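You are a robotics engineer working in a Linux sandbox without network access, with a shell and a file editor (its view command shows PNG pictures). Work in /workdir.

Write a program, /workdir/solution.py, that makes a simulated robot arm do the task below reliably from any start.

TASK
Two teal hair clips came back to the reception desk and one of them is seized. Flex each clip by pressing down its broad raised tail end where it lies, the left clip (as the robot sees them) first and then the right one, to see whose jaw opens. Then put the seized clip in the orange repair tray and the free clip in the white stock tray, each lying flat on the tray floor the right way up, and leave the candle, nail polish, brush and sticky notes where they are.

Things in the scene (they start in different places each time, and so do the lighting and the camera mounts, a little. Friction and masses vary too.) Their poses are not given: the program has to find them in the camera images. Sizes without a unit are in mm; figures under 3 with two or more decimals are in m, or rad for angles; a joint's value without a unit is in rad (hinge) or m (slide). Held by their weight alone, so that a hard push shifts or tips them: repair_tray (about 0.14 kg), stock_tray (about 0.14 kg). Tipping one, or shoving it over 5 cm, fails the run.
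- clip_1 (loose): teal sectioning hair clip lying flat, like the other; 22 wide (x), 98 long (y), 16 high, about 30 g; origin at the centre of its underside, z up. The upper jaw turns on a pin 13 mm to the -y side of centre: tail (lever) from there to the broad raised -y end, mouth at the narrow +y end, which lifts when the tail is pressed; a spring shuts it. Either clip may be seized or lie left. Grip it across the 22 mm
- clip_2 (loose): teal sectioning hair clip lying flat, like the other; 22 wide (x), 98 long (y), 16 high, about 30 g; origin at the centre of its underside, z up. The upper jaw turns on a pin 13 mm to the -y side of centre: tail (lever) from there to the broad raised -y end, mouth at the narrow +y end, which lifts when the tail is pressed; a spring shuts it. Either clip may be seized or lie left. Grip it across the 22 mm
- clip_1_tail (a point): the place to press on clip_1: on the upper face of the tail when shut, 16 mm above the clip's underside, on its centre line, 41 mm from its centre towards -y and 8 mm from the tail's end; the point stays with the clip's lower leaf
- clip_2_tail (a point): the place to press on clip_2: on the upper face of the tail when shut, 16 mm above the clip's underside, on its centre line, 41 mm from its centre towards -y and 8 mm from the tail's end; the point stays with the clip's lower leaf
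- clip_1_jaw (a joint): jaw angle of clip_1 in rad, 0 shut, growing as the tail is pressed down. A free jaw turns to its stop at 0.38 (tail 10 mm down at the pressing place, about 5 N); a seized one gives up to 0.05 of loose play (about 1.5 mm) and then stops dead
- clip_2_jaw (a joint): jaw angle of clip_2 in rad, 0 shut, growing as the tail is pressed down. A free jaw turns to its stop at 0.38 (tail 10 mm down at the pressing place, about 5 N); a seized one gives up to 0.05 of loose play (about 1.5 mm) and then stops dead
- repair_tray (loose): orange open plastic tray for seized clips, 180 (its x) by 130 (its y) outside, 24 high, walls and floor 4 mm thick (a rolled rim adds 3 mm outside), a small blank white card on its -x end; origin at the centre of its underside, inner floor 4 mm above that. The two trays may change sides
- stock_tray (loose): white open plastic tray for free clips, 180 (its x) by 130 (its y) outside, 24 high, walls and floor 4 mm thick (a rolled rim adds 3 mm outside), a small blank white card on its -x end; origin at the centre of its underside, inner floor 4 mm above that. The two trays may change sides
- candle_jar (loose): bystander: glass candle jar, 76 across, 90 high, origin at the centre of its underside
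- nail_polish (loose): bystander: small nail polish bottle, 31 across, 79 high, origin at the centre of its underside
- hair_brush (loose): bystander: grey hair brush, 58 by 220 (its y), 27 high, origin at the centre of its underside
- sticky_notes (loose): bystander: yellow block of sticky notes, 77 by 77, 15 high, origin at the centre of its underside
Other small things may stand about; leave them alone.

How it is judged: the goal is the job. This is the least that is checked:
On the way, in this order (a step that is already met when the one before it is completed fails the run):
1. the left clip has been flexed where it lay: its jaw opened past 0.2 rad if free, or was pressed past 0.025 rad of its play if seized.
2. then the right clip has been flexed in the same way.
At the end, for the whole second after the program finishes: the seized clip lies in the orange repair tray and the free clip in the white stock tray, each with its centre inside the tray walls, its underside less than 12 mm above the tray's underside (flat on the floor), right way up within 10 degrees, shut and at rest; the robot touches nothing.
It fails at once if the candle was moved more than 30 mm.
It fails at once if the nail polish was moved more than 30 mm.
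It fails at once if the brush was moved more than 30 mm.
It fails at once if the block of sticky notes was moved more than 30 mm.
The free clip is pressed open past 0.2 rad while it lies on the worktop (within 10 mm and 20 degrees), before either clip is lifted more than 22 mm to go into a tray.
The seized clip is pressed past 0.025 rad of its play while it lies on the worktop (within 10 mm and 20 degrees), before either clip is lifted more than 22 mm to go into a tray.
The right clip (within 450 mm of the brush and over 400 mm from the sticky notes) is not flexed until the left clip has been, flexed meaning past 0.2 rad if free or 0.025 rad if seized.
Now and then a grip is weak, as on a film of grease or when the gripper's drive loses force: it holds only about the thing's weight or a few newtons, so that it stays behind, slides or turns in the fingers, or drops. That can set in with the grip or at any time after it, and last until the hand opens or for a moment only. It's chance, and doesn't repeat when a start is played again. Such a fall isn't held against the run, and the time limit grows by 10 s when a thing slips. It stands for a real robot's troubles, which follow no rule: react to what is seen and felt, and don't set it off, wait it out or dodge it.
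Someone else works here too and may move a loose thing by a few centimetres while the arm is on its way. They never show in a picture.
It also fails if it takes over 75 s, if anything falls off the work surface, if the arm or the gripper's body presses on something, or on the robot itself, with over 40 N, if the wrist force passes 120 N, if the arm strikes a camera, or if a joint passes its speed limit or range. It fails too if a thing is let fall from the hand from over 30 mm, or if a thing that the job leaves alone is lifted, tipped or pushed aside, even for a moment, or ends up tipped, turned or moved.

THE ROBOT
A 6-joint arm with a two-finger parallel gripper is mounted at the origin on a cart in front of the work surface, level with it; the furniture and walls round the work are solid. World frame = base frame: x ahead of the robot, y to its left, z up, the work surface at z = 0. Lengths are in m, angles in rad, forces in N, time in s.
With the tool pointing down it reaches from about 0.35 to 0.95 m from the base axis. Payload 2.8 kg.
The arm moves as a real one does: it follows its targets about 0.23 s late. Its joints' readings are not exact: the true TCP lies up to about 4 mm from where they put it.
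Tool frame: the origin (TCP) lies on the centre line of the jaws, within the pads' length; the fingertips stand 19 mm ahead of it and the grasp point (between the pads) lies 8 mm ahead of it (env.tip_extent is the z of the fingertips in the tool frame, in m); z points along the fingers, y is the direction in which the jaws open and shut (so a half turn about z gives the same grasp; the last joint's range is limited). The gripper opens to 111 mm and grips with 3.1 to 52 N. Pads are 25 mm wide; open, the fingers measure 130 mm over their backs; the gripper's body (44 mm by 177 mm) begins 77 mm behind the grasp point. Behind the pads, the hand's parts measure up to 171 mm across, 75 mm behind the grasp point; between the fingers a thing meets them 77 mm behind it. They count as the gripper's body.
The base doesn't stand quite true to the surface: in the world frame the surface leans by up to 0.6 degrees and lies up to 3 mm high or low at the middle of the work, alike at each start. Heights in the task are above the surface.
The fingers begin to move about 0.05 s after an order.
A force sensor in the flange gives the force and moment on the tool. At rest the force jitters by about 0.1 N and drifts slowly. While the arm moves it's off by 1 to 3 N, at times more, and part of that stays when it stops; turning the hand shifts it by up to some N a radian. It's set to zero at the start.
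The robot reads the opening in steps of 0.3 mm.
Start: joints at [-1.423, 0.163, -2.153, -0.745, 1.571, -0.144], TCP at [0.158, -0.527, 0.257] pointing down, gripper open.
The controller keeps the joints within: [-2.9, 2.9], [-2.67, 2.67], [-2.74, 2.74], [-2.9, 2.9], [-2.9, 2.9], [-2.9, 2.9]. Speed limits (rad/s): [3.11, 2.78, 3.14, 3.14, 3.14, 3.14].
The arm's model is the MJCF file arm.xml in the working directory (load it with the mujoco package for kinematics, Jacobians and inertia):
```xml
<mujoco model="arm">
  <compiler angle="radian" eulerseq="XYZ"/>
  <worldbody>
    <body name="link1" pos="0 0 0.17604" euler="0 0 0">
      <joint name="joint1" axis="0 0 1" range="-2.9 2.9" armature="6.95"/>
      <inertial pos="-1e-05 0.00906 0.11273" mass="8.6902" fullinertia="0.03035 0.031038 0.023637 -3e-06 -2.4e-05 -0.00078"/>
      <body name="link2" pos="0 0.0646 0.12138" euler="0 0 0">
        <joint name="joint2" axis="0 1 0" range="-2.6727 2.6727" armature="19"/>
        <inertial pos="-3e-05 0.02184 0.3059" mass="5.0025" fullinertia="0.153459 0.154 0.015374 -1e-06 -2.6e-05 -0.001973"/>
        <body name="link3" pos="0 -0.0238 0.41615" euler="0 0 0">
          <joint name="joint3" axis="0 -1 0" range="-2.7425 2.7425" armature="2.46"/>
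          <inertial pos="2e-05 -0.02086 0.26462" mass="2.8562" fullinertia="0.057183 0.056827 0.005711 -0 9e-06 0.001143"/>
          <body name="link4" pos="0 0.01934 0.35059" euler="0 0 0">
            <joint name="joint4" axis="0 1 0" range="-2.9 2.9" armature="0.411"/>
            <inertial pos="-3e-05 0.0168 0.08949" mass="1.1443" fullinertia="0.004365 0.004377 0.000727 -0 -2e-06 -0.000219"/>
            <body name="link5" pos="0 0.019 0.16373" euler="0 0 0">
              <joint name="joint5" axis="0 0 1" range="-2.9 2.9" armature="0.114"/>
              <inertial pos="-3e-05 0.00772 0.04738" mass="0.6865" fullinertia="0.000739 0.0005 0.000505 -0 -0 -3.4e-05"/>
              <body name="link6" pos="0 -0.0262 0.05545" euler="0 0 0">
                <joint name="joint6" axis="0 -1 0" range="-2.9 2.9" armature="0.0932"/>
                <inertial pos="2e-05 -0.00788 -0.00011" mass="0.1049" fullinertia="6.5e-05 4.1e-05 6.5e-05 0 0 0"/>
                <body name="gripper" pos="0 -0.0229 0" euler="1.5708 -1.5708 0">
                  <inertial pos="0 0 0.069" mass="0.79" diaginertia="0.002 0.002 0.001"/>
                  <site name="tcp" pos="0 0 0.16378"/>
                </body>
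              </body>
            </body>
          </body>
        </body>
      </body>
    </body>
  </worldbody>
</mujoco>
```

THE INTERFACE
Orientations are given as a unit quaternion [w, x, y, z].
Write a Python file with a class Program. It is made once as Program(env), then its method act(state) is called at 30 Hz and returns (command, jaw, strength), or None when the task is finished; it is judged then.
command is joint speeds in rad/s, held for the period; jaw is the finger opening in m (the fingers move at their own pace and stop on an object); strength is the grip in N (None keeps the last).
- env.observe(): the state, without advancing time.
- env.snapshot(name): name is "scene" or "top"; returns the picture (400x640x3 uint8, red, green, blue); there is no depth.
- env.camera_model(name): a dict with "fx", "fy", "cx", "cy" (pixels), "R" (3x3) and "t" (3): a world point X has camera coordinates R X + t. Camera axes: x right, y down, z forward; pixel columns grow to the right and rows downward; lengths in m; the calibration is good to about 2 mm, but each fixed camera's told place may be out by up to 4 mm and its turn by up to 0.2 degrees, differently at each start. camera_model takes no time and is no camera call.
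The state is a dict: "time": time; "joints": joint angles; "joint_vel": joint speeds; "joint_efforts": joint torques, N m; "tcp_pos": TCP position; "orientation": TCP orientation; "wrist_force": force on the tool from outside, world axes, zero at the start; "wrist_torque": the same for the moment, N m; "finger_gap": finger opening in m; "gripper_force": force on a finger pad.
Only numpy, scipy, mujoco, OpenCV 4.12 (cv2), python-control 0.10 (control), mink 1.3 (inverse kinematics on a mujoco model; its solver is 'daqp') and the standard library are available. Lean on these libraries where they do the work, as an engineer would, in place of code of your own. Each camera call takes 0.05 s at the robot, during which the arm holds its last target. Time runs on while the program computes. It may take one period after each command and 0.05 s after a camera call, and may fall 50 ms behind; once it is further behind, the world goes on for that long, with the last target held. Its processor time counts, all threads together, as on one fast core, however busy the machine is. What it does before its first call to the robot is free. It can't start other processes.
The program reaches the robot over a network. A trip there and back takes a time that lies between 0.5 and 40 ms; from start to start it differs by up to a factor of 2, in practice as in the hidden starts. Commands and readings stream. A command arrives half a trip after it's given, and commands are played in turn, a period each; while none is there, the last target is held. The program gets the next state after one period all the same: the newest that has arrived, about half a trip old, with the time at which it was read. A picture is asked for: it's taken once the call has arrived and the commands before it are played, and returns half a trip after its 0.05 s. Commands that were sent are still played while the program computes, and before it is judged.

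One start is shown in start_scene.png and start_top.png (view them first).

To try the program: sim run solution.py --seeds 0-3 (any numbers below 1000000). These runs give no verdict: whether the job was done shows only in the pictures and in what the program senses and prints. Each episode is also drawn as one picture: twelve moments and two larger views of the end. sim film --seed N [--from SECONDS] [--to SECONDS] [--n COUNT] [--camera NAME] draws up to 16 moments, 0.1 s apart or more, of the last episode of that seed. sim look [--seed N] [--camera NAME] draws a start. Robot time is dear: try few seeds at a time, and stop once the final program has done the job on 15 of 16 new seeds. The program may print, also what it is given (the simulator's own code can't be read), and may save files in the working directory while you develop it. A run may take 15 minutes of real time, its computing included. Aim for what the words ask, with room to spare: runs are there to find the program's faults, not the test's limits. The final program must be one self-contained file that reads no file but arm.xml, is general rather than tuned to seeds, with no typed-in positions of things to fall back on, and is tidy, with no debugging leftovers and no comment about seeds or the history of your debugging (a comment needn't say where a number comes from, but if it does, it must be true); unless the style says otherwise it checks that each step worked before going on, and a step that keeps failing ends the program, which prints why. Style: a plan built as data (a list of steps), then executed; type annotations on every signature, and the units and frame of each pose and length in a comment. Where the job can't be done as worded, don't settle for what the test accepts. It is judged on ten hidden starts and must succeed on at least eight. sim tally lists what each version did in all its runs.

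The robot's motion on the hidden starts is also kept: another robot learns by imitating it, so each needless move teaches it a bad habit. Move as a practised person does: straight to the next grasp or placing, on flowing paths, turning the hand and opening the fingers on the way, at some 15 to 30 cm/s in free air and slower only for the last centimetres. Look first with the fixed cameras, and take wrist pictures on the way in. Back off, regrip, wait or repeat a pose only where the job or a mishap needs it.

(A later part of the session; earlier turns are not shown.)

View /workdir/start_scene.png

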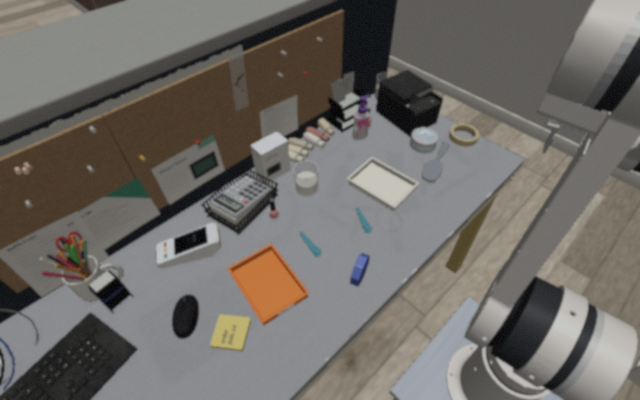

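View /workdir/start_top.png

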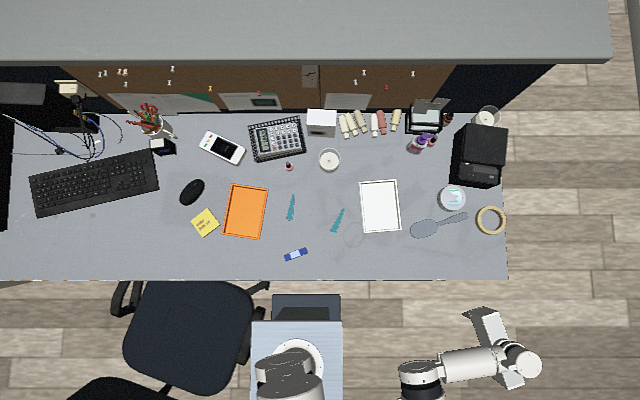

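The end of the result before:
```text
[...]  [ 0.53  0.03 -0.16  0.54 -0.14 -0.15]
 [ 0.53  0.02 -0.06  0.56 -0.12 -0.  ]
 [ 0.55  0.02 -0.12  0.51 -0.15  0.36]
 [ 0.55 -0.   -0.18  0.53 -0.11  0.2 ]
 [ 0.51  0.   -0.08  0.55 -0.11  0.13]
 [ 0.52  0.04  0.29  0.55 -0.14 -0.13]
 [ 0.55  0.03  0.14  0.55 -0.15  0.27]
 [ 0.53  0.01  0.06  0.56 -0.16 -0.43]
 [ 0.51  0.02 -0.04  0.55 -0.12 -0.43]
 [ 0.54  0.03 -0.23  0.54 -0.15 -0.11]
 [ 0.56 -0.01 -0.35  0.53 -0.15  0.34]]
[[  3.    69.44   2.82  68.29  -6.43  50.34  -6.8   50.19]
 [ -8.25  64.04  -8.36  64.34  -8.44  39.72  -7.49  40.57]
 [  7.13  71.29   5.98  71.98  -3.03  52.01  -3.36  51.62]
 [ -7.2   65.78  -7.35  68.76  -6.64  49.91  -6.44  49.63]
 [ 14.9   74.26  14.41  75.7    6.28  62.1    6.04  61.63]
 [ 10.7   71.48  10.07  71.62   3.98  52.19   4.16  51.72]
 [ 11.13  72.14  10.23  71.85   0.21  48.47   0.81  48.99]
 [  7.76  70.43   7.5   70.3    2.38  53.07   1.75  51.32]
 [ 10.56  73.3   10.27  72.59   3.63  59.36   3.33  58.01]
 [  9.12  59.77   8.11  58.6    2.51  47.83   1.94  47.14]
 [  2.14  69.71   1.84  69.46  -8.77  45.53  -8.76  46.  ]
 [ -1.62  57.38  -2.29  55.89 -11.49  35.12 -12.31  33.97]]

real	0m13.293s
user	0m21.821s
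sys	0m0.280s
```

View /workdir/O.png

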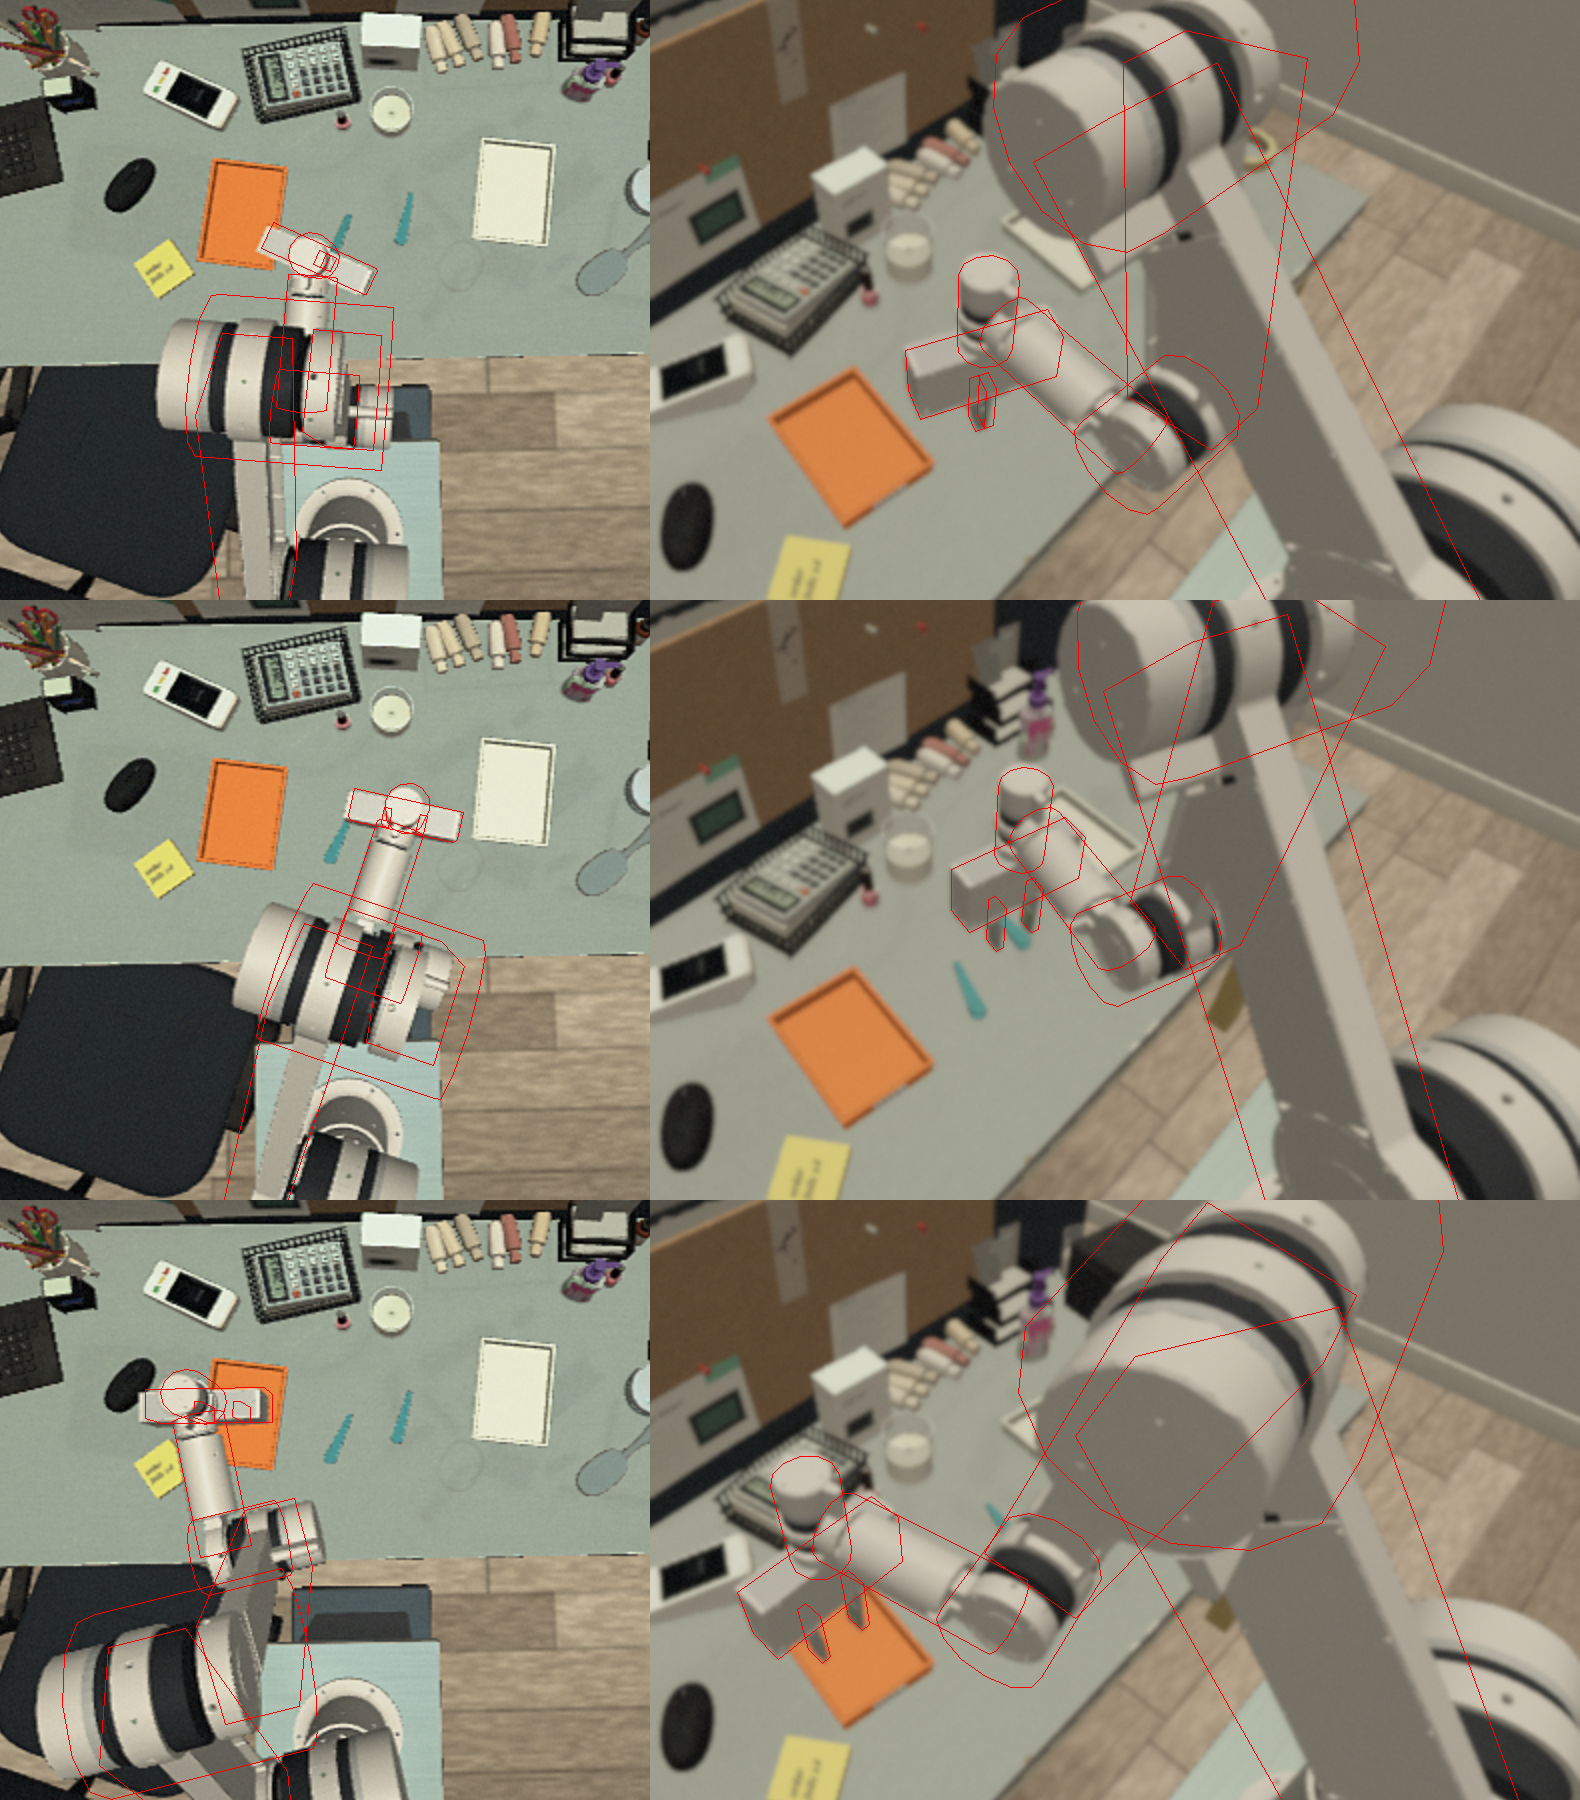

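```bash
cd /workdir; cat > solution.py <<'E'
"""Flex two hair clips, then put the seized one in the orange tray and the free one in the white.

The fixed cameras find clips and trays by fitting their outlines to the pictures, leaving out
what the arm hides. A clip is judged by feel: how far its tail sinks before it stops dead.

Units are m, rad, N and s. Everything is in the world frame unless a comment says otherwise.
A pose is (x, y, yaw) of a thing's centre; the hand always points down, and its height is that
of the fingertips.
"""
from __future__ import annotations

import itertools
from collections import Counter
from collections.abc import Callable, Generator, Iterable
from dataclasses import dataclass
from typing import Any

import cv2
import mink
import mujoco
import numpy as np
from scipy.optimize import least_squares
from scipy.special import expit

Array = np.ndarray
Motion = Generator[None, None, Any]  # yields once for each control period


# ------------------------------------------------------------------------------------ the plan

@dataclass(frozen=True)
class Step:
    action: str     # the method of Program that carries it out
    clip: str = ""  # "left" or "right", as the clips first lay
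    back: int = 0   # how many steps to go back if it fails


PLAN = [
    Step("survey"),
    Step("flex", "left"),
    Step("flex", "right"),
    Step("compare", back=2),
    Step("pick", "right"),  # the hand is already at this one
    Step("place", "right", back=1),
    Step("pick", "left"),
    Step("place", "left", back=1),
    Step("inspect", back=4),
]
MAX_FAILURES = 4  # of any one step


class StepFailed(Exception):
    """A step's check did not hold; the message says why."""


# ----------------------------------------------------------------------------------- constants

PERIOD = 1 / 30  # s

# Clip frame, m: origin at the centre of the underside, x from tail to mouth, z up.
CLIP_CORNERS = np.array([(x, side * half_width, z)
                         for x, half_width, top in ((-0.048, 0.005, 0.012),
                                                    (-0.042, 0.0102, 0.012),
                                                    (0.047, 0.004, 0.002))
                         for side in (-1, 1) for z in (0.0, top)])
PRESS_AT = -0.044  # m along the clip: the fingertips cover the pressing place, well clear of the pin
GRIP_AT = -0.002   # m along the clip: the pads cover its centre of mass
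STOP_HEIGHT = {True: 0.0141, False: 0.0032}  # m above the desk of a fully pressed tail, by "seized"

# Tray frame, m: origin at the centre of the underside, x along its length, z up.
TRAY_OUTER = np.array([0.093, 0.068])  # half sizes over the rim
TRAY_INNER = np.array([0.086, 0.061])  # half sizes inside the walls
TRAY_FLOOR = 0.004
TRAY_HEIGHT = 0.024

# Fingertip heights above the desk, m.
LOOK_HEIGHT = 0.11     # the cameras see under the hand
TRAVEL_HEIGHT = 0.06   # empty hand
CARRY_HEIGHT = 0.046   # over the tray rims, yet low enough that a slipping clip falls gently
CLEAR_HEIGHT = 0.024   # a rising hand may start sideways
HOVER_HEIGHT = 0.03    # last look before touching
GRIP_HEIGHT = 0.002

FREE_SPEED = 0.27   # m/s
NEAR_SPEED = 0.05   # m/s, between hovering and touching
FEEL_SPEED = 0.011  # m/s, while feeling for contact

OPENING = 0.046           # m between the pads, round a clip
FINGER_THICKNESS = 0.012  # m
PAD_WIDTH = 0.025         # m
GRIP_FORCE = 18.0         # N
HELD_GAP = (0.007, 0.026)  # m between the pads with a clip in them


def box(xs: Iterable[float], ys: Iterable[float], zs: Iterable[float]) -> Array:
    """All points with one of each of the given coordinates (m)."""
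    return np.array(list(itertools.product(xs, ys, zs)))


def drum(radius: float, start: tuple[float, ...], end: tuple[float, ...]) -> Array:
    """Points on the rims of a cylinder whose axis is parallel to a coordinate axis (m)."""
    across = np.eye(3)[np.equal(start, end)]
    angles = np.linspace(0, 2 * np.pi, 12, endpoint=False)
    rim = radius * np.c_[np.cos(angles), np.sin(angles)] @ across
    return np.vstack([rim + start, rim + end])


TRAY_CORNERS = box(TRAY_OUTER[0] * np.array([-1, 1]), TRAY_OUTER[1] * np.array([-1, 1]),
                   (0.012, TRAY_HEIGHT))

# Convex pieces that cover the robot, m, each in the frame of the named body of arm.xml.
ROBOT_PIECES = [
    ("link2", box((-0.055, 0.055), (0.0, 0.05), (0.0, 0.416))),
    ("link3", drum(0.072, (0, -0.055, 0), (0, 0.125, 0))),
    ("link3", box((-0.05, 0.05), (-0.06, 0.0), (0.0, 0.35))),
    ("link4", drum(0.05, (0, -0.06, 0), (0, 0.055, 0))),
    ("link4", drum(0.035, (0, 0.019, 0), (0, 0.019, 0.19))),
    ("link6", drum(0.032, (0, -0.04, 0), (0, 0.075, 0))),
    ("gripper", box((-0.022, 0.022), (-0.089, 0.089), (0.015, 0.095))),
]
FINGER_SPAN = (0.095, 0.183)  # m along z of the gripper body, root to tip


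def turn(yaw: float) -> Array:
    """The 2x2 matrix of a turn by yaw (rad)."""
    return np.array([[np.cos(yaw), -np.sin(yaw)], [np.sin(yaw), np.cos(yaw)]])


def to_world(pose: Array, points: Array) -> Array:
    """World x, y (m) of points given as x, y (m) in the frame of a pose."""
    return points @ turn(pose[2]).T + pose[:2]


def to_local(pose: Array, points: Array) -> Array:
    """The x, y (m) in the frame of a pose of points given as world x, y (m)."""
    return (points - pose[:2]) @ turn(pose[2])


def along(pose: Array, distance: float) -> Array:
    """The pose moved by a distance (m) along its own x."""
    return np.r_[to_world(pose, np.array([distance, 0.0])), pose[2]]


def nearest_yaw(yaw: float, reference: float) -> float:
    """The yaw, give or take half turns, that is closest to the reference (rad)."""
    return reference + (yaw - reference + np.pi / 2) % np.pi - np.pi / 2


def in_reach(point: Array) -> bool:
    """Whether world x, y (m) lies ahead of the robot and within its reach."""
    return bool(point[0] > 0.3 and 0.35 < np.hypot(point[0], point[1]) < 0.9)


# -------------------------------------------------------------------------------------- vision

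@dataclass
class Thing:
    name: str
    colour: str         # "teal", "orange" or "white"
    corners: Array      # m, own frame; their convex hull is the thing's shape
    tolerance: float    # m that its outline must shift to count as moved
    pose: Array         # world x, y (m) and yaw (rad)
    level: float = 0.0  # m from the desk up to its underside

    def points(self, pose: Array) -> Array:
        """World x, y, z (m) of the corners, were the thing at this pose."""
        return np.c_[to_world(pose, self.corners[:, :2]), self.corners[:, 2] + self.level]

    def shift_to(self, pose: Array) -> float:
        """The longest way (m) that a corner travels from the known pose to this one."""
        return float(np.linalg.norm(self.points(pose) - self.points(self.pose), axis=1).max())


class Camera:
    def __init__(self, name: str, model: dict[str, Any]) -> None:
        self.name = name
        self.rotation = np.array(model["R"])                  # world to camera axes
        self.place = -self.rotation.T @ np.array(model["t"])  # m, world
        self.focal = np.array([model["fx"], model["fy"]])     # pixels
        self.centre = np.array([model["cx"], model["cy"]])    # pixels

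    def project(self, points: Array) -> Array:
        """Pixels (column, row) of world points (m)."""
        local = (points - self.place) @ self.rotation.T
        return self.focal * local[:, :2] / np.maximum(local[:, 2:], 0.02) + self.centre

    def on_plane(self, pixels: Array, z: float) -> Array:
        """World x, y (m) at which the rays through the pixels reach height z (m)."""
        rays = np.c_[(pixels - self.centre) / self.focal, np.ones(len(pixels))] @ self.rotation
        return (self.place + rays * (z - self.place[2]) / rays[:, 2:])[:, :2]

    def mask(self, pieces: Iterable[Array], margin: int) -> Array:
        """The pixels within a margin (pixels) of convex pieces given as world points (m)."""
        image = np.zeros((400, 640), np.uint8)
        for piece in pieces:
            hull = cv2.convexHull(np.round(self.project(piece)).astype(np.int32))
            cv2.fillConvexPoly(image, hull, 1)
        return cv2.dilate(image, np.ones((2 * margin + 1,) * 2, np.uint8)) > 0

    def coverage(self, points: Array, pixels: Array) -> Array:
        """How much of each pixel (0 to 1) the convex hull of the world points (m) covers."""
        corners = self.project(points)
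        hull = corners[cv2.convexHull(corners.astype(np.float32), returnPoints=False)[:, 0]]
        edges = np.roll(hull, -1, axis=0) - hull
        normals = edges[:, ::-1] * (1, -1) / np.linalg.norm(edges, axis=1, keepdims=True)
        outside = (pixels @ normals.T - (hull * normals).sum(axis=1)).max(axis=1)
        return expit(-outside / 0.6)


def pixels_of(mask: Array) -> Array:
    """Column and row of each set pixel, row by row."""
    rows, columns = np.nonzero(mask)
    return np.c_[columns, rows].astype(float)


class View:
    """One picture, read for one colour, and the pixels in it that show something else in front."""

    def __init__(self, camera: Camera, picture: Array, colour: str, hidden: Array) -> None:
        self.camera = camera
        self.hidden = hidden
        smooth = cv2.GaussianBlur(picture, (0, 0), 0.8).astype(np.float32)
        red, green, blue = cv2.split(smooth)
        desk_pixels = camera.project(box(np.linspace(0.35, 0.7, 15), np.linspace(-0.4, 0.4, 30), [0]))
        columns, rows = np.clip(desk_pixels, 0, (639, 399)).astype(int).T
        desk = np.median(smooth[rows, columns][~hidden[rows, columns]], axis=0)
        if colour == "teal":
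            tint = np.minimum(green, blue) - red
            coarse = np.clip(tint + 180, 0, 255).astype(np.uint8)
            ground = cv2.medianBlur(coarse, 21).astype(np.float32) - 180
            full = min(desk[1:]) - desk[0] + 0.33 * desk.mean()  # the tint of a clip in this light
            share = (tint - ground) / np.maximum(full - ground, 0.2 * desk.mean())
        else:
            if colour == "orange":
                found = (red > 1.25 * green) & (green > 1.3 * blue)
            else:
                found = (smooth > 1.13 * desk).all(axis=2)
            share = cv2.morphologyEx(found.astype(np.float32), cv2.MORPH_CLOSE, np.ones((5, 5)))
        self.share = np.where(hidden, 0, np.clip(share, 0, 1))  # of each pixel that has the colour

    def guesses(self, thing: Thing) -> list[Array]:
        """Rough world poses for the thing, from the largest patches of its colour within reach."""
        is_clip = thing.colour == "teal"
        patches = cv2.morphologyEx((self.share > 0.5).astype(np.uint8), cv2.MORPH_OPEN,
                                   np.ones((2, 2) if is_clip else (9, 9), np.uint8))
        count, labels, stats, centres = cv2.connectedComponentsWithStats(patches)
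        middle = thing.corners[:, 2].mean()
        reached = [i for i, point in enumerate(self.camera.on_plane(centres[1:], middle), 1)
                   if stats[i, cv2.CC_STAT_AREA] >= 20 and in_reach(point)]
        poses = []
        for label in sorted(reached, key=lambda i: -stats[i, cv2.CC_STAT_AREA])[:4]:
            points = self.camera.on_plane(pixels_of(labels == label), middle).astype(np.float32)
            centre, (length, width), degrees = cv2.minAreaRect(points)
            yaw = np.radians(degrees if length > width else degrees + 90)
            if is_clip:  # either end may be the tail, and either may be hidden
                missing = max(0.0, np.ptp(thing.corners[:, 0]) - max(length, width)) / 2
                poses += [along(np.r_[centre, yaw + flip], side * missing)
                          for flip in (0, np.pi) for side in (-1, 1)]
            else:
                poses += [np.r_[centre, yaw], np.r_[centre, yaw + np.pi / 2]]
        return poses


@dataclass
class Match:
    pose: Array       # world x, y (m) and yaw (rad)
    seen: float       # share of the outline's area in sight, summed over the views
    agreement: float  # 1 where the colour fills just that area, 0 where it has nothing to do with it

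    @property
    def good(self) -> bool:
        return self.seen > 0.25 and self.agreement > 0.75


def match(thing: Thing, views: list[View], start: Array, refine: bool = True) -> Match:
    """Compare the thing's outline with the views, near a world pose."""
    windows = []
    for view in views:
        near = view.camera.mask([thing.points(start)], 6 if refine else 3)
        pixels = pixels_of(near)
        area = view.camera.coverage(thing.points(start), pixels).sum()
        shown = ~view.hidden[near]
        windows.append((view.camera, pixels[shown], view.share[near][shown], max(area, 1.0)))
    colour = np.concatenate([window[2] for window in windows])
    unit = np.array([0.001, 0.001, 0.02])  # m, m, rad: each moves the outline by about 1 mm

    def outline(step: Array) -> list[Array]:
        points = thing.points(start + step * unit)
        return [camera.coverage(points, pixels) for camera, pixels, _, _ in windows]

    def misfit(step: Array) -> Array:
        return np.r_[np.concatenate(outline(step)) - colour, 0.03 * step]

    step = np.zeros(3)
    if refine:
        step = least_squares(misfit, step, method="lm", ftol=1e-3, max_nfev=60).x
    covered = outline(step)
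    seen = sum(cover.sum() / window[3] for cover, window in zip(covered, windows))
    shape = np.concatenate(covered)
    agreement = 2 * shape @ colour / (shape @ shape + colour @ colour + 1e-6)
    return Match(start + step * unit, seen, agreement)


def search(thing: Thing, views: list[View], radius: float = np.inf) -> Match | None:
    """The best good match within a radius (m) of the thing's known place, if there is one."""
    rough = [match(thing, views, pose, refine=False) for view in views for pose in view.guesses(thing)
             if np.linalg.norm(pose[:2] - thing.pose[:2]) < radius]
    rough.sort(key=lambda m: -m.agreement * min(m.seen, 0.5))
    fine = [match(thing, views, m.pose) for m in rough[:3]]
    return max((m for m in fine if m.good), key=lambda m: m.agreement, default=None)


# -------------------------------------------------------------------------------------- motion

@dataclass
class Stroke:
    """A straight move with smooth ramps. Strokes that overlap in time add up to a flowing path."""
    change: Array  # world x, y, z (m) and yaw (rad)
    cruise: float  # s from the start of speeding up to the start of slowing down
    ramp: float    # s
    age: float = 0.0

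    def left(self) -> Array:
        """The part of the change that is still to be made."""
        def run_up(time: float) -> float:
            u = min(max(time / self.ramp, 0.0), 1.0)
            return self.ramp * (u ** 3 - u ** 4 / 2) + max(time - self.ramp, 0.0)
        return self.change * (1 - (run_up(self.age) - run_up(self.age - self.cruise)) / self.cruise)


class Arm:
    """Turns goals for the fingertips, world x, y, z (m) and yaw (rad), into joint speeds."""

    def __init__(self, joints: Array, tip_extent: float) -> None:
        self.model = mujoco.MjModel.from_xml_path("arm.xml")
        self.data = mujoco.MjData(self.model)
        self.tip_extent = tip_extent
        self.target = mink.Configuration(self.model, np.array(joints))
        self.task = mink.FrameTask("tcp", "site", position_cost=1.0, orientation_cost=1.0)
        self.limits = [mink.ConfigurationLimit(self.model),
                       mink.VelocityLimit(self.model, {f"joint{i}": 2.0 for i in range(1, 7)})]
        tcp = self.target.get_transform_frame_to_world("tcp", "site")
        self.goal = np.r_[tcp.translation() - (0, 0, tip_extent), tcp.rotation().compute_yaw_radians()]
        self.strokes: list[Stroke] = []

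    def to_go(self) -> Array:
        return sum((stroke.left() for stroke in self.strokes), np.zeros(4))

    def ordered(self) -> Array:
        return self.goal - self.to_go()

    def glide(self, pose: Array | None = None, z: float | None = None,
              speed: float = FREE_SPEED) -> None:
        """Start towards a world pose, a world height (m) or both, on top of any move under way."""
        goal = self.goal.copy()
        if pose is not None:
            goal[[0, 1, 3]] = pose
        if z is not None:
            goal[2] = z
        change = goal - self.goal
        length = max(np.linalg.norm(change[:3]), 0.2 * abs(change[3]))
        if length > 1e-5:
            ramp = float(np.clip(np.sqrt(length / 0.5), 0.12, 0.45))
            self.strokes.append(Stroke(change, max(length / speed, ramp), ramp))
            self.goal = goal

    def halt(self, z: float | None = None) -> None:
        """Drop all moves; given the true world height (m), stop pushing down as well."""
        self.goal = self.ordered()
        self.strokes = []
        if z is not None:
            self.goal[2] = z

    def advance(self) -> Array:
        """Joint speeds (rad/s) for the next period."""
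        for stroke in self.strokes:
            stroke.age += PERIOD
        self.strokes = [stroke for stroke in self.strokes if stroke.age < stroke.cruise + stroke.ramp]
        x, y, z, yaw = self.ordered()
        self.task.set_target(mink.SE3.from_rotation_and_translation(
            mink.SO3.from_rpy_radians(np.pi, 0.0, yaw), np.array([x, y, z + self.tip_extent])))
        speeds = mink.solve_ik(self.target, [self.task], PERIOD, "daqp", 1e-6, limits=self.limits)
        self.target.integrate_inplace(speeds, PERIOD)
        return speeds

    def pieces(self, joints: Array, gap: float) -> list[Array]:
        """Convex pieces covering the robot, as world points (m), for joints (rad) and a gap (m)."""
        self.data.qpos[:] = joints
        mujoco.mj_kinematics(self.model, self.data)
        fingers = [("gripper", box((-PAD_WIDTH / 2, PAD_WIDTH / 2),
                                   side * np.array([gap / 2, gap / 2 + FINGER_THICKNESS]), FINGER_SPAN))
                   for side in (-1, 1)]
        return [points @ self.data.body(name).xmat.reshape(3, 3).T + self.data.body(name).xpos
                for name, points in ROBOT_PIECES + fingers]


# ------------------------------------------------------------------------------------- the job

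class Program:
    def __init__(self, env: Any) -> None:
        self.env = env
        self.state = env.observe()
        self.arm = Arm(self.state["joints"], env.tip_extent)
        self.cameras = [Camera(name, env.camera_model(name)) for name in ("top", "scene")]
        self.jaw = self.state["finger_gap"]  # m, as ordered
        self.clips: dict[str, Thing] = {}    # by side
        self.trays: dict[str, Thing] = {}    # by colour
        self.seized: dict[str, bool] = {}    # by side
        self.desk = 0.0                      # m, world z of the desk as the arm last felt it
        self.desk_at: dict[str, float] = {}  # m, the same, felt under each clip
        self.sorted: set[str] = set()        # sides whose clip is taken to be in its tray
        self.lost: set[str] = set()          # sides whose clip has to be looked for afresh
        self.grip = np.zeros(3)              # pose of the held clip in the hand: m, m, rad
        self.holding = False
        self.run = self.execute(PLAN)

    def act(self, state: dict[str, Any]) -> tuple[Array, float, float] | None:
        self.state = state
        try:
            next(self.run)
        except StopIteration:
            return None
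        return self.arm.advance(), self.jaw, GRIP_FORCE

    def execute(self, plan: list[Step]) -> Motion:
        failures: Counter[Step] = Counter()
        index = 0
        while index < len(plan):
            step = plan[index]
            try:
                yield from getattr(self, step.action)(*filter(None, [step.clip]))
                index += 1
            except StepFailed as why:
                failures[step] += 1
                print(f"{self.state['time']:.1f} s: {step.action} {step.clip} failed: {why}")
                if failures[step] >= MAX_FAILURES:
                    print(f"Giving up: {step.action} {step.clip} failed {MAX_FAILURES} times.")
                    yield from self.withdraw()
                    return
                index -= step.back
        print("Done: both clips lie in their trays.")

    # ---- steps

    def survey(self) -> Motion:
        """Find both trays and both clips while the arm is still out of the way."""
        yield
        shots = [self.shoot(camera) for camera in self.cameras]
        for colour in ("orange", "white"):
            tray = Thing(f"{colour} tray", colour, TRAY_CORNERS, 0.008, np.zeros(3))
            found = search(tray, [View(self.cameras[0], shots[0][0], colour, shots[0][1])])
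            if found is None:
                raise StepFailed(f"the {tray.name} is not in sight")
            tray.pose = found.pose
            self.trays[colour] = tray

        clip = Thing("clip", "teal", CLIP_CORNERS, 0.004, np.zeros(3))
        poses = []  # by camera, then left before right
        for camera, (picture, hidden) in zip(self.cameras, shots):
            pair = []
            for _ in range(2):
                found = search(clip, [View(camera, picture, "teal", hidden)])
                if found is None:
                    raise StepFailed(f"the {camera.name} camera does not show two clips")
                pair.append(found.pose)
                hidden = hidden | camera.mask([clip.points(found.pose)], 2)
            poses.append(np.array(sorted(pair, key=lambda pose: -pose[1])))

        # Each camera's calibration is a little out: let the two meet half way.
        apart = poses[1] - poses[0]
        apart[:, 2] = (apart[:, 2] + np.pi) % (2 * np.pi) - np.pi
        if np.abs(apart[:, :2]).max() > 0.025 or np.abs(apart[:, 2]).max() > 0.2:
            raise StepFailed("the cameras disagree about the clips")
        half = apart[:, :2].mean(axis=0) / 2
        self.cameras[0].place[:2] += half
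        self.cameras[1].place[:2] -= half
        for tray in self.trays.values():
            tray.pose[:2] += half
        for side, pose in zip(("left", "right"), poses[0] + apart / 2):
            self.clips[side] = Thing(f"{side} clip", "teal", CLIP_CORNERS, clip.tolerance, pose)

    def flex(self, side: str) -> Motion:
        """Press the clip's tail to its stop with shut fingers and feel how far it sinks."""
        clip = self.clips[side]
        yield from self.recover(side)
        self.lost.add(side)
        self.jaw = 0.0
        yield from self.approach(clip, lambda: along(clip.pose, PRESS_AT), TRAVEL_HEIGHT)
        self.arm.glide(z=self.desk + 0.025)

        def stopped_dead(heights: Array, pushes: Array) -> bool:
            recent = pushes[heights < heights[-1] + 0.001]
            return pushes[-1] > 14 or (pushes[-1] > 7 and pushes[-1] - recent.min() > 2.5)

        heights, pushes = yield from self.feel_down(0.021, -0.008, stopped_dead)
        stop = heights[-1]
        travel = -np.diff(heights)[pushes[1:] > 1.2].sum()
        print(f"{clip.name}: its tail sank {1000 * travel:.1f} mm under load and stopped "
              f"at z = {1000 * stop:.1f} mm")
        if travel > 0.007:
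            self.seized[side] = False
        elif travel < 0.0035 and stop > self.desk + STOP_HEIGHT[True] / 2:
            self.seized[side] = True
        else:
            raise StepFailed("that felt like neither a free nor a seized tail")
        self.desk = self.desk_at[side] = stop - STOP_HEIGHT[self.seized[side]]
        self.lost.discard(side)

    def compare(self) -> Motion:
        """Check that exactly one clip felt seized."""
        yield
        if self.seized["left"] == self.seized["right"]:
            raise StepFailed("both clips felt the same")
        print(f"The {'left' if self.seized['left'] else 'right'} clip is seized.")

    def pick(self, side: str) -> Motion:
        """Grip the clip across its width, unless it already lies in its tray."""
        clip = self.clips[side]
        if side in self.sorted:
            return
        yield from self.recover(side)
        if self.in_its_tray(side):
            self.sorted.add(side)
            return
        self.lost.add(side)
        self.desk = self.desk_at[side]
        beside = np.linalg.norm(self.arm.goal[:2] - clip.pose[:2]) < 0.07
        yield from self.approach(clip, lambda: along(clip.pose, GRIP_AT),
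                                 HOVER_HEIGHT + 0.005 if beside else TRAVEL_HEIGHT, OPENING)
        yield from self.until(lambda: self.state["finger_gap"] > self.jaw - 0.012)
        yield from self.lower(clip.level + GRIP_HEIGHT)
        yield from self.close()
        hand = self.arm.goal[[0, 1, 3]]
        self.grip = np.r_[to_local(hand, clip.pose[:2])[0], 0.0, clip.pose[2] - hand[2]]

    def place(self, side: str) -> Motion:
        """Carry the held clip to the middle of its tray, set it down by feel and let go."""
        if side in self.sorted:
            return
        tray = self.tray_for(side)

        def aim() -> Array:
            return along(np.r_[tray.pose[:2], self.wrist_yaw(tray.pose)], -self.grip[0])

        self.holding = True
        try:
            yield from self.approach(tray, aim, CARRY_HEIGHT)
            self.arm.glide(z=self.desk + TRAY_FLOOR + GRIP_HEIGHT + 0.008, speed=NEAR_SPEED)
            heights, _ = yield from self.feel_down(0.012, -0.006, lambda _, pushes: pushes[-1] > 2.5)
        finally:
            self.holding = False
        print(f"{self.clips[side].name}: set down in the {tray.name} at z = {1000 * heights[-1]:.1f} mm")
        self.jaw = OPENING
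        yield from self.until(lambda: self.state["finger_gap"] > HELD_GAP[1])
        hand = self.arm.goal[[0, 1, 3]]
        self.clips[side].pose = np.r_[to_world(hand, self.grip[:2]), hand[2] + self.grip[2]]
        self.clips[side].level = TRAY_FLOOR
        self.lost.discard(side)
        self.sorted.add(side)

    def inspect(self) -> Motion:
        """Raise the hand and check in the pictures that each clip lies in its tray."""
        self.lost.update(self.clips)
        for side in self.clips:
            yield from self.recover(side)
        self.sorted = {side for side in self.clips if self.in_its_tray(side)}
        if len(self.sorted) < len(self.clips):
            raise StepFailed("a clip does not lie inside its tray")

    # ---- moves

    @property
    def height(self) -> float:
        """World z of the fingertips (m), as the joints read."""
        return self.state["tcp_pos"][2] - self.arm.tip_extent

    def tick(self) -> Motion:
        """Let one period pass, minding the clip in the hand."""
        yield
        if self.holding and self.state["finger_gap"] < HELD_GAP[0]:
            self.arm.halt()
            raise StepFailed("the clip slipped out of the fingers")

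    def until(self, condition: Callable[[], bool], patience: float = 6.0) -> Motion:
        deadline = self.state["time"] + patience
        while not condition():
            if self.state["time"] > deadline:
                raise StepFailed("the robot did not follow its orders")
            yield from self.tick()

    def wrist_yaw(self, pose: Array) -> float:
        """The hand's yaw (rad) that lies along a world pose with the least twist of the wrist."""
        return nearest_yaw(pose[2], np.arctan2(pose[1], pose[0]))

    def approach(self, thing: Thing, aim: Callable[[], Array], via: float,
                 opening: float | None = None) -> Motion:
        """Arc over to hover at the aimed world pose, by way of a height (m above the desk).

        The thing is looked at twice on the way in, and the aim follows it if it has moved.
        """
        arm = self.arm
        for _ in range(5):
            if arm.goal[2] < self.desk + via:
                arm.glide(z=self.desk + via)
            yield from self.until(lambda: arm.ordered()[2] > self.desk + CLEAR_HEIGHT)
            pose = aim()
            arm.glide(np.r_[pose[:2], self.wrist_yaw(pose)], self.desk + via)
            if opening is not None:
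                yield from self.until(lambda: self.height > self.desk + 0.016)
                self.jaw = opening
            yield from self.until(lambda: np.linalg.norm(arm.to_go()[:2]) < 0.015)
            if via > HOVER_HEIGHT + 0.01 and self.has_moved(thing):
                continue
            arm.glide(z=self.desk + HOVER_HEIGHT)
            yield from self.until(lambda: np.abs(arm.to_go()[:3]).max() < 0.003)
            if not self.has_moved(thing):
                return
        raise StepFailed(f"the {thing.name} keeps moving")

    def feel_down(self, free_above: float, lowest: float,
                  enough: Callable[[Array, Array], bool]) -> Motion:
        """Creep down until the force is enough; return the world heights (m) and the forces (N).

        The sensor is zeroed above free_above, and the search ends at lowest (m above the desk).
        """
        heights, forces = [], []
        while True:
            heights.append(self.height)
            forces.append(self.state["wrist_force"][2])
            free = max(np.count_nonzero(np.array(heights) > self.desk + free_above), 1)
            pushes = np.array(forces) - np.median(forces[max(free - 12, 0):free])
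            if (free < len(heights) and enough(np.array(heights), pushes)) or pushes[-1] > 15:
                self.arm.halt(self.height)
                return np.array(heights[free - 1:]), pushes[free - 1:]
            if self.arm.goal[2] < self.desk + lowest:
                raise StepFailed("nothing was felt where it should be")
            if abs(self.arm.to_go()[2]) < 0.002:
                self.arm.goal[2] -= FEEL_SPEED * PERIOD * np.clip(1.2 - pushes[-1] / 8, 0.6, 1.0)
            yield from self.tick()

    def lower(self, height: float) -> Motion:
        """Lower the open fingers to a height (m above the desk), stopping if they meet something."""
        zero = self.state["wrist_force"][2]
        self.arm.glide(z=self.desk + height, speed=NEAR_SPEED)

        def blocked() -> bool:
            return self.state["wrist_force"][2] - zero > 5

        yield from self.until(lambda: blocked() or self.height < self.desk + height + 0.003)
        if blocked():
            self.arm.halt(self.height + 0.001)
            if self.height > self.desk + height + 0.006:
                raise StepFailed("the fingers came down on something")

    def close(self) -> Motion:
        """Shut the fingers and check that they hold something as wide as a clip."""
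        self.jaw = 0.0
        gaps = []
        while len(gaps) < 8 or gaps[-3] - gaps[-1] > 0.0004:
            yield
            gaps.append(self.state["finger_gap"])
        if not HELD_GAP[0] < gaps[-1] < HELD_GAP[1]:
            self.jaw = OPENING
            yield from self.until(lambda: self.state["finger_gap"] > min(gaps[-1] + 0.01, OPENING - 0.002))
            raise StepFailed(f"the fingers shut to {1000 * gaps[-1]:.0f} mm, which is no clip")

    def withdraw(self) -> Motion:
        """Raise the hand until the cameras see under it."""
        if self.arm.goal[2] < self.desk + LOOK_HEIGHT:
            self.arm.glide(z=self.desk + LOOK_HEIGHT)
        while self.arm.strokes:
            yield

    def recover(self, side: str) -> Motion:
        """Find a clip whose place is in doubt, moving the hand aside if it blocks the view."""
        if side not in self.lost:
            return
        clip = self.clips[side]
        yield from self.withdraw()
        for last in (False, True):
            yield from self.until(lambda: np.abs(self.state["joint_vel"]).max() < 0.15)
            for tray in self.trays.values():
                self.has_moved(tray)
            views = [self.view(camera, clip) for camera in self.cameras]
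            found = match(clip, views, clip.pose)
            if not found.good:
                found = search(clip, views)
            if found is not None and found.seen > 0.5:
                self.settle(clip, found.pose)
                self.lost.discard(side)
                return
            if not last:
                x, y, _, yaw = self.arm.goal
                self.arm.glide(np.array([x, y - np.copysign(0.15, y), yaw]))
                yield from self.until(lambda: not self.arm.strokes)
        raise StepFailed(f"the {clip.name} is nowhere to be seen")

    # ---- looking

    def robot_mask(self, camera: Camera, states: list[dict[str, Any]]) -> Array:
        """The pixels that the robot hides on its way through the states."""
        pieces = zip(*(self.arm.pieces(state["joints"], state["finger_gap"]) for state in states))
        return camera.mask([np.vstack(piece) for piece in pieces], 2)

    def shoot(self, camera: Camera) -> tuple[Array, Array]:
        """A new picture, and the pixels of it that the robot hides."""
        before = self.state
        picture = self.env.snapshot(camera.name)
        self.state = self.env.observe()
        return picture, self.robot_mask(camera, [before, self.state])

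    def view(self, camera: Camera, thing: Thing) -> View:
        """A new picture read for the thing; other things of its colour are left out."""
        picture, hidden = self.shoot(camera)
        twins = [clip.points(clip.pose) for clip in self.clips.values()
                 if clip is not thing and clip.colour == thing.colour]
        return View(camera, picture, thing.colour, hidden | camera.mask(twins, 2))

    def has_moved(self, thing: Thing) -> bool:
        """Look at the thing, and take note of its new pose if it isn't where it was."""
        def in_sight(camera: Camera) -> float:
            outline = camera.mask([thing.points(thing.pose)], 0)
            return float(np.mean(~self.robot_mask(camera, [self.state])[outline]))

        cameras = self.cameras[:1]
        if thing.colour == "teal":
            cameras = sorted(self.cameras, key=in_sight, reverse=True)
        views = []
        for camera in cameras:
            views.append(self.view(camera, thing))
            here = match(thing, views, thing.pose)
            if here.good and thing.shift_to(here.pose) < thing.tolerance:
                return False
        options = [here, search(thing, views, radius=0.1)]
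        best = max((m for m in options if m and m.good), key=lambda m: m.agreement, default=None)
        if best is None:
            if here.seen > 0.25:
                raise StepFailed(f"the {thing.name} is not where it was")
            return False
        if thing.colour != "teal":
            best.pose[2] = nearest_yaw(best.pose[2], thing.pose[2])
        shift = thing.shift_to(best.pose)
        if shift < thing.tolerance:
            return False
        print(f"{self.state['time']:.1f} s: the {thing.name} has moved by {1000 * shift:.0f} mm")
        self.settle(thing, best.pose)
        return True

    def settle(self, thing: Thing, pose: Array) -> None:
        """Take note of a thing's world pose and, for a clip, of what it lies on."""
        thing.pose = pose
        if thing.colour == "teal":
            inside = any((np.abs(to_local(tray.pose, pose[:2])) < TRAY_INNER).all()
                         for tray in self.trays.values())
            thing.level = TRAY_FLOOR if inside else 0.0

    def tray_for(self, side: str) -> Thing:
        return self.trays["orange" if self.seized[side] else "white"]

    def in_its_tray(self, side: str) -> bool:
        """Whether the whole clip lies within the walls of its tray, and so on the floor."""
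        clip = self.clips[side]
        outline = to_local(self.tray_for(side).pose, clip.points(clip.pose)[:, :2])
        return bool((np.abs(outline) < TRAY_INNER).all())
E
cat > offline.py <<'E'
import pickle,glob,time,numpy as np,cv2
import solution as S
np.set_printoptions(precision=3,suppress=True,linewidth=200)
class Env:
    tip_extent=.019
    def __init__(s,cams,p):s.c=cams;s.p=p
    def observe(s):return s.p['state']
    def camera_model(s,n):return s.c[n]
    def snapshot(s,n):x=s.p[n];return x[0] if isinstance(x,list) else x
om=S.search
def sr(*a,**k):
    r=om(*a,**k);print(' ',a[0].colour,None if r is None else f'{r.seen:.2f}/{r.agreement:.3f}',end='');return r
S.search=sr
for f in sorted(glob.glob('data/g*.pkl')):
    d=pickle.load(open(f,'rb'));P=S.Program(Env({n:d[n+'_cam'] for n in('top','scene')},d))
    t=time.process_time();list(P.survey());print(round(time.process_time()-t,3));print('     ',*[c.pose for c in [*P.clips.values(),*P.trays.values()]])
d=pickle.load(open(sorted(glob.glob('exp/e*'))[0],'rb'));e=Env(d['cams'],d['pics'][0]);P=S.Program(e);list(P.survey());print()
for p in d['pics'][1:]:
    e.p=p;P.state=p['state'];print(p['tag'])
    for th in [*P.clips.values(),*P.trays.values()]:
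        for c in P.cameras[:2 if th.colour=='teal' else 1]:
            t=time.process_time();m=S.match(th,[P.view(c,th)],th.pose);print(f'   {th.name:12s}{c.name:6s} seen {m.seen:.2f} ag {m.agreement:.2f} shift {th.shift_to(m.pose)*1e3:.1f}  t {time.process_time()-t:.3f}')
E
OMP_NUM_THREADS=1 python offline.py
```

```text
  orange 1.00/0.989  white 1.00/0.978  teal 1.00/0.974  teal 1.00/0.972  teal 1.00/0.998  teal 1.00/0.9970.156
      [0.502 0.015 5.843] [ 0.539 -0.105  6.039] [0.55  0.184 3.001] [ 0.582 -0.3    3.018]
  orange 1.00/0.988  white 1.00/0.987  teal 1.00/0.970  teal 1.00/0.973  teal 1.00/0.996  teal 1.00/0.9950.151
      [0.529 0.033 6.118] [ 0.534 -0.141  6.131] [0.588 0.169 2.973] [ 0.582 -0.3    0.146]
  orange 1.00/0.989  white 1.00/0.988  teal 1.00/0.985  teal 1.00/0.981  teal 1.00/0.997  teal 0.99/0.9950.162
      [0.532 0.02  6.219] [ 0.555 -0.119  6.272] [ 0.504 -0.299  2.98 ] [0.535 0.187 0.159]
  orange 1.00/0.989  white 0.98/0.983  teal 1.00/0.969  teal 1.00/0.963  teal 0.98/0.996  teal 1.00/0.9950.207
      [0.549 0.025 6.152] [ 0.508 -0.151  0.353] [ 0.573 -0.324  0.185] [0.531 0.179 3.222]
  orange 1.00/0.987  white 1.00/0.988  teal 1.00/0.988  teal 1.00/0.986  teal 1.01/0.995  teal 1.00/0.9940.18
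      [ 0.55  -0.001  6.097] [ 0.529 -0.112  0.19 ] [0.553 0.18  2.945] [ 0.595 -0.328  3.078]
  orange 1.00/0.987  white 1.00/0.989  teal 1.00/0.988  teal 1.00/0.988  teal 1.00/0.982  teal 1.00/0.9790.153
      [ 0.509 -0.002  6.196] [ 0.553 -0.11   0.121] [0.527 0.181 3.084] [ 0.552 -0.295  0.097]
  orange 1.00/0.988  white 1.00/0.977  teal 0.99/0.983  teal 0.99/0.986  teal 0.99/0.991  teal 0.99/0.9880.151
      [0.521 0.036 0.28 ] [ 0.554 -0.141  6.147] [0.549 0.166 3.014] [ 0.52  -0.302  3.045]
  orange 1.00/0.988  white 1.00/0.989  teal 1.00/0.986  teal 1.00/0.984  teal 0.97/0.987  teal 0.99/0.9840.163
      [0.55  0.028 0.133] [ 0.552 -0.148  0.259] [ 0.58  -0.318  0.134] [0.507 0.187 0.15 ]
  orange None
Traceback (most recent call last):
  File "/workdir/offline.py", line 16, in <module>
    t=time.process_time();list(P.survey());print(round(time.process_time()-t,3));print('     ',*[c.pose for c in [*P.clips.values(),*P.trays.values()]])
                          ~~~~^^^^^^^^^^^^
  File "/workdir/solution.py", line 453, in survey
    raise StepFailed(f"the {tray.name} is not in sight")
solution.StepFailed: the orange tray is not in sight
```

```bash
cd /workdir; cat > col.py <<'E'
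import pickle,glob,numpy as np,cv2,solution as S
np.set_printoptions(precision=2,suppress=True,linewidth=200)
for f in sorted(glob.glob('data/g*.pkl')):
    d=pickle.load(open(f,'rb'));c=S.Camera('top',d['top_cam']);im=cv2.blur(d['top'][0],(7,7))
    o=[]
    for p in ([.55,.18,0],[.56,-.31,0],[.45,-.06,0],[.4,.3,0],[.38,-.4,0]):
        u,v=c.project(np.array([p]))[0].astype(int);o.append(im[v,u])
    print(*o)
E
python col.py
```

```text
[235 135  64] [235 235 213] [158 170 153] [157 168 152] [158 169 153]
[250 161  83] [237 236 226] [178 176 165] [181 179 168] [176 173 162]
[246 249 244] [243 146  67] [169 176 176] [168 175 178] [169 176 172]
[245 245 236] [248 154  81] [176 173 166] [177 174 166] [175 172 164]
[227 166  77] [231 240 247] [148 158 168] [147 157 167] [148 158 168]
[227 159  75] [231 239 243] [149 157 163] [147 155 161] [148 156 162]
[233 168  79] [236 244 234] [155 165 168] [153 164 168] [154 165 165]
[232 238 242] [229 177  80] [150 156 160] [148 154 158] [150 155 159]
[233 240 245] [230 184  92] [152 159 165] [150 158 165] [151 158 165]
[225 232 237] [221 160  85] [146 152 157] [144 150 155] [146 152 155]
[236 236 223] [231 124  59] [162 169 160] [161 168 159] [161 168 159]
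[244 240 231] [243 152  83] [171 176 164] [170 174 162] [171 178 166]
```

```bash
cd /workdir; sed -i 's/found = (red > 1.25 \* green) & (green > 1.3 \* blue)/found = (red > 1.12 * green) \& (red > 1.7 * blue) \& (green > 1.2 * blue)/' solution.py; OMP_NUM_THREADS=1 python offline.py | tail -n +17
```

```text
  orange 1.00/0.988  white 1.00/0.988  teal 1.00/0.986  teal 1.00/0.986  teal 0.98/0.996  teal 1.01/0.9950.176
      [0.529 0.009 0.053] [ 0.556 -0.157  5.854] [ 0.554 -0.294  0.118] [0.598 0.189 0.19 ]
  orange 1.00/0.988  white 1.00/0.988  teal 1.00/0.992  teal 1.00/0.994  teal 0.99/0.986  teal 0.96/0.9860.176
      [ 0.51   0.019 -0.04 ] [ 0.549 -0.119  5.839] [ 0.514 -0.307  2.978] [0.57  0.163 0.074]
  orange 1.00/0.989  white 1.00/0.987  teal 1.00/0.976  teal 1.00/0.973  teal 0.99/0.992  teal 1.00/0.9880.168
      [0.539 0.028 6.049] [ 0.544 -0.146  6.169] [ 0.558 -0.317  3.038] [0.525 0.185 3.057]
  orange 1.00/0.988  white 1.00/0.980  teal 1.00/0.987  teal 1.00/0.982  teal 0.99/0.995  teal 0.98/0.9950.149
      [ 0.558 -0.006  5.928] [ 0.532 -0.15   0.329] [ 0.576 -0.296  0.03 ] [0.597 0.195 2.995]
  orange 1.00/0.989  white 1.00/0.978  teal 1.00/0.974  teal 1.00/0.972  teal 0.98/0.998  teal 1.01/0.997
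h100
   left clip   top    seen 0.46 ag 0.97 shift 1.7  t 0.008
   left clip   scene  seen 0.93 ag 1.00 shift 0.1  t 0.008
   right clip  top    seen 1.00 ag 0.97 shift 0.2  t 0.008
   right clip  scene  seen 0.15 ag 1.00 shift 0.6  t 0.007
   orange tray top    seen 0.84 ag 0.99 shift 0.7  t 0.008
   white tray  top    seen 1.00 ag 0.98 shift 0.2  t 0.010
h28
   left clip   top    seen 0.45 ag 0.97 shift 1.7  t 0.008
   left clip   scene  seen 0.00 ag 0.80 shift 1.0  t 0.008
   right clip  top    seen 1.00 ag 0.97 shift 0.3  t 0.008
   right clip  scene  seen 0.00 ag 0.00 shift 0.0  t 0.007
   orange tray top    seen 0.89 ag 0.99 shift 0.6  t 0.008
   white tray  top    seen 1.00 ag 0.98 shift 0.3  t 0.009
pressed
   left clip   top    seen 0.46 ag 0.97 shift 3.0  t 0.008
   left clip   scene  seen 0.00 ag 0.01 shift 0.0  t 0.007
   right clip  top    seen 1.00 ag 0.97 shift 0.2  t 0.008
   right clip  scene  seen 0.00 ag 0.00 shift 0.0  t 0.007
   orange tray top    seen 0.91 ag 0.99 shift 0.3  t 0.007
   white tray  top    seen 1.00 ag 0.98 shift 0.2  t 0.009
h100
   left clip   top    seen 0.53 ag 0.97 shift 1.9  t 0.008
   left clip   scene  seen 0.99 ag 1.00 shift 3.0  t 0.009
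   right clip  top    seen 0.05 ag 0.96 shift 1.2  t 0.008
   right clip  scene  seen 0.99 ag 1.00 shift 0.3  t 0.008
   orange tray top    seen 1.00 ag 0.99 shift 0.2  t 0.006
   white tray  top    seen 1.00 ag 0.98 shift 0.1  t 0.009
h28
   left clip   top    seen 0.55 ag 0.97 shift 1.4  t 0.008
   left clip   scene  seen 0.99 ag 1.00 shift 3.0  t 0.009
   right clip  top    seen 0.13 ag 0.96 shift 0.6  t 0.007
   right clip  scene  seen 0.08 ag 1.00 shift 0.3  t 0.007
   orange tray top    seen 1.00 ag 0.99 shift 0.2  t 0.007
   white tray  top    seen 1.00 ag 0.98 shift 0.1  t 0.009
pressed
   left clip   top    seen 0.59 ag 0.97 shift 1.5  t 0.008
   left clip   scene  seen 0.99 ag 1.00 shift 3.0  t 0.009
   right clip  top    seen 0.18 ag 0.96 shift 3.4  t 0.009
   right clip  scene  seen 0.00 ag 0.65 shift 0.3  t 0.007
   orange tray top    seen 1.00 ag 0.99 shift 0.1  t 0.007
   white tray  top    seen 1.00 ag 0.98 shift 0.3  t 0.010
pre
   left clip   top    seen 0.87 ag 0.97 shift 1.8  t 0.008
   left clip   scene  seen 0.99 ag 1.00 shift 3.0  t 0.009
   right clip  top    seen 0.00 ag 0.00 shift 0.0  t 0.007
   right clip  scene  seen 0.57 ag 1.00 shift 2.2  t 0.008
   orange tray top    seen 1.00 ag 0.99 shift 0.2  t 0.007
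   white tray  top    seen 1.00 ag 0.98 shift 0.1  t 0.009
down
   left clip   top    seen 0.86 ag 0.97 shift 1.8  t 0.008
   left clip   scene  seen 0.99 ag 1.00 shift 3.0  t 0.009
   right clip  top    seen 0.00 ag 0.00 shift 0.0  t 0.007
   right clip  scene  seen 0.50 ag 1.00 shift 2.1  t 0.008
   orange tray top    seen 1.00 ag 0.99 shift 0.1  t 0.006
   white tray  top    seen 1.00 ag 0.98 shift 0.2  t 0.009
closed
   left clip   top    seen 0.86 ag 0.97 shift 1.7  t 0.008
   left clip   scene  seen 0.99 ag 1.00 shift 3.0  t 0.009
   right clip  top    seen 0.00 ag 0.00 shift 0.0  t 0.007
   right clip  scene  seen 0.16 ag 1.00 shift 8.6  t 0.009
   orange tray top    seen 1.00 ag 0.99 shift 0.1  t 0.006
   white tray  top    seen 1.00 ag 0.98 shift 0.1  t 0.009
lift
   left clip   top    seen 0.87 ag 0.97 shift 1.8  t 0.008
   left clip   scene  seen 0.99 ag 1.00 shift 3.0  t 0.009
   right clip  top    seen 0.00 ag 0.00 shift 0.0  t 0.007
   right clip  scene  seen 0.20 ag 1.00 shift 45.3  t 0.013
   orange tray top    seen 1.00 ag 0.99 shift 0.1  t 0.006
   white tray  top    seen 1.00 ag 0.98 shift 0.2  t 0.010
rtray
   left clip   top    seen 1.00 ag 0.97 shift 2.0  t 0.008
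   left clip   scene  seen 0.99 ag 1.00 shift 3.0  t 0.009
   right clip  top    seen 1.00 ag 0.97 shift 7.5  t 0.009
   right clip  scene  seen 0.99 ag 1.00 shift 8.0  t 0.009
   orange tray top    seen 1.00 ag 0.99 shift 0.3  t 0.006
   white tray  top    seen 0.22 ag 0.96 shift 1.5  t 0.009
ltray
   left clip   top    seen 1.00 ag 0.97 shift 2.0  t 0.009
   left clip   scene  seen 0.00 ag 0.00 shift 0.0  t 0.007
   right clip  top    seen 1.00 ag 0.97 shift 7.5  t 0.009
   right clip  scene  seen 0.20 ag 0.99 shift 11.0  t 0.008
   orange tray top    seen 0.43 ag 0.98 shift 0.8  t 0.007
   white tray  top    seen 1.00 ag 0.98 shift 0.2  t 0.009
```

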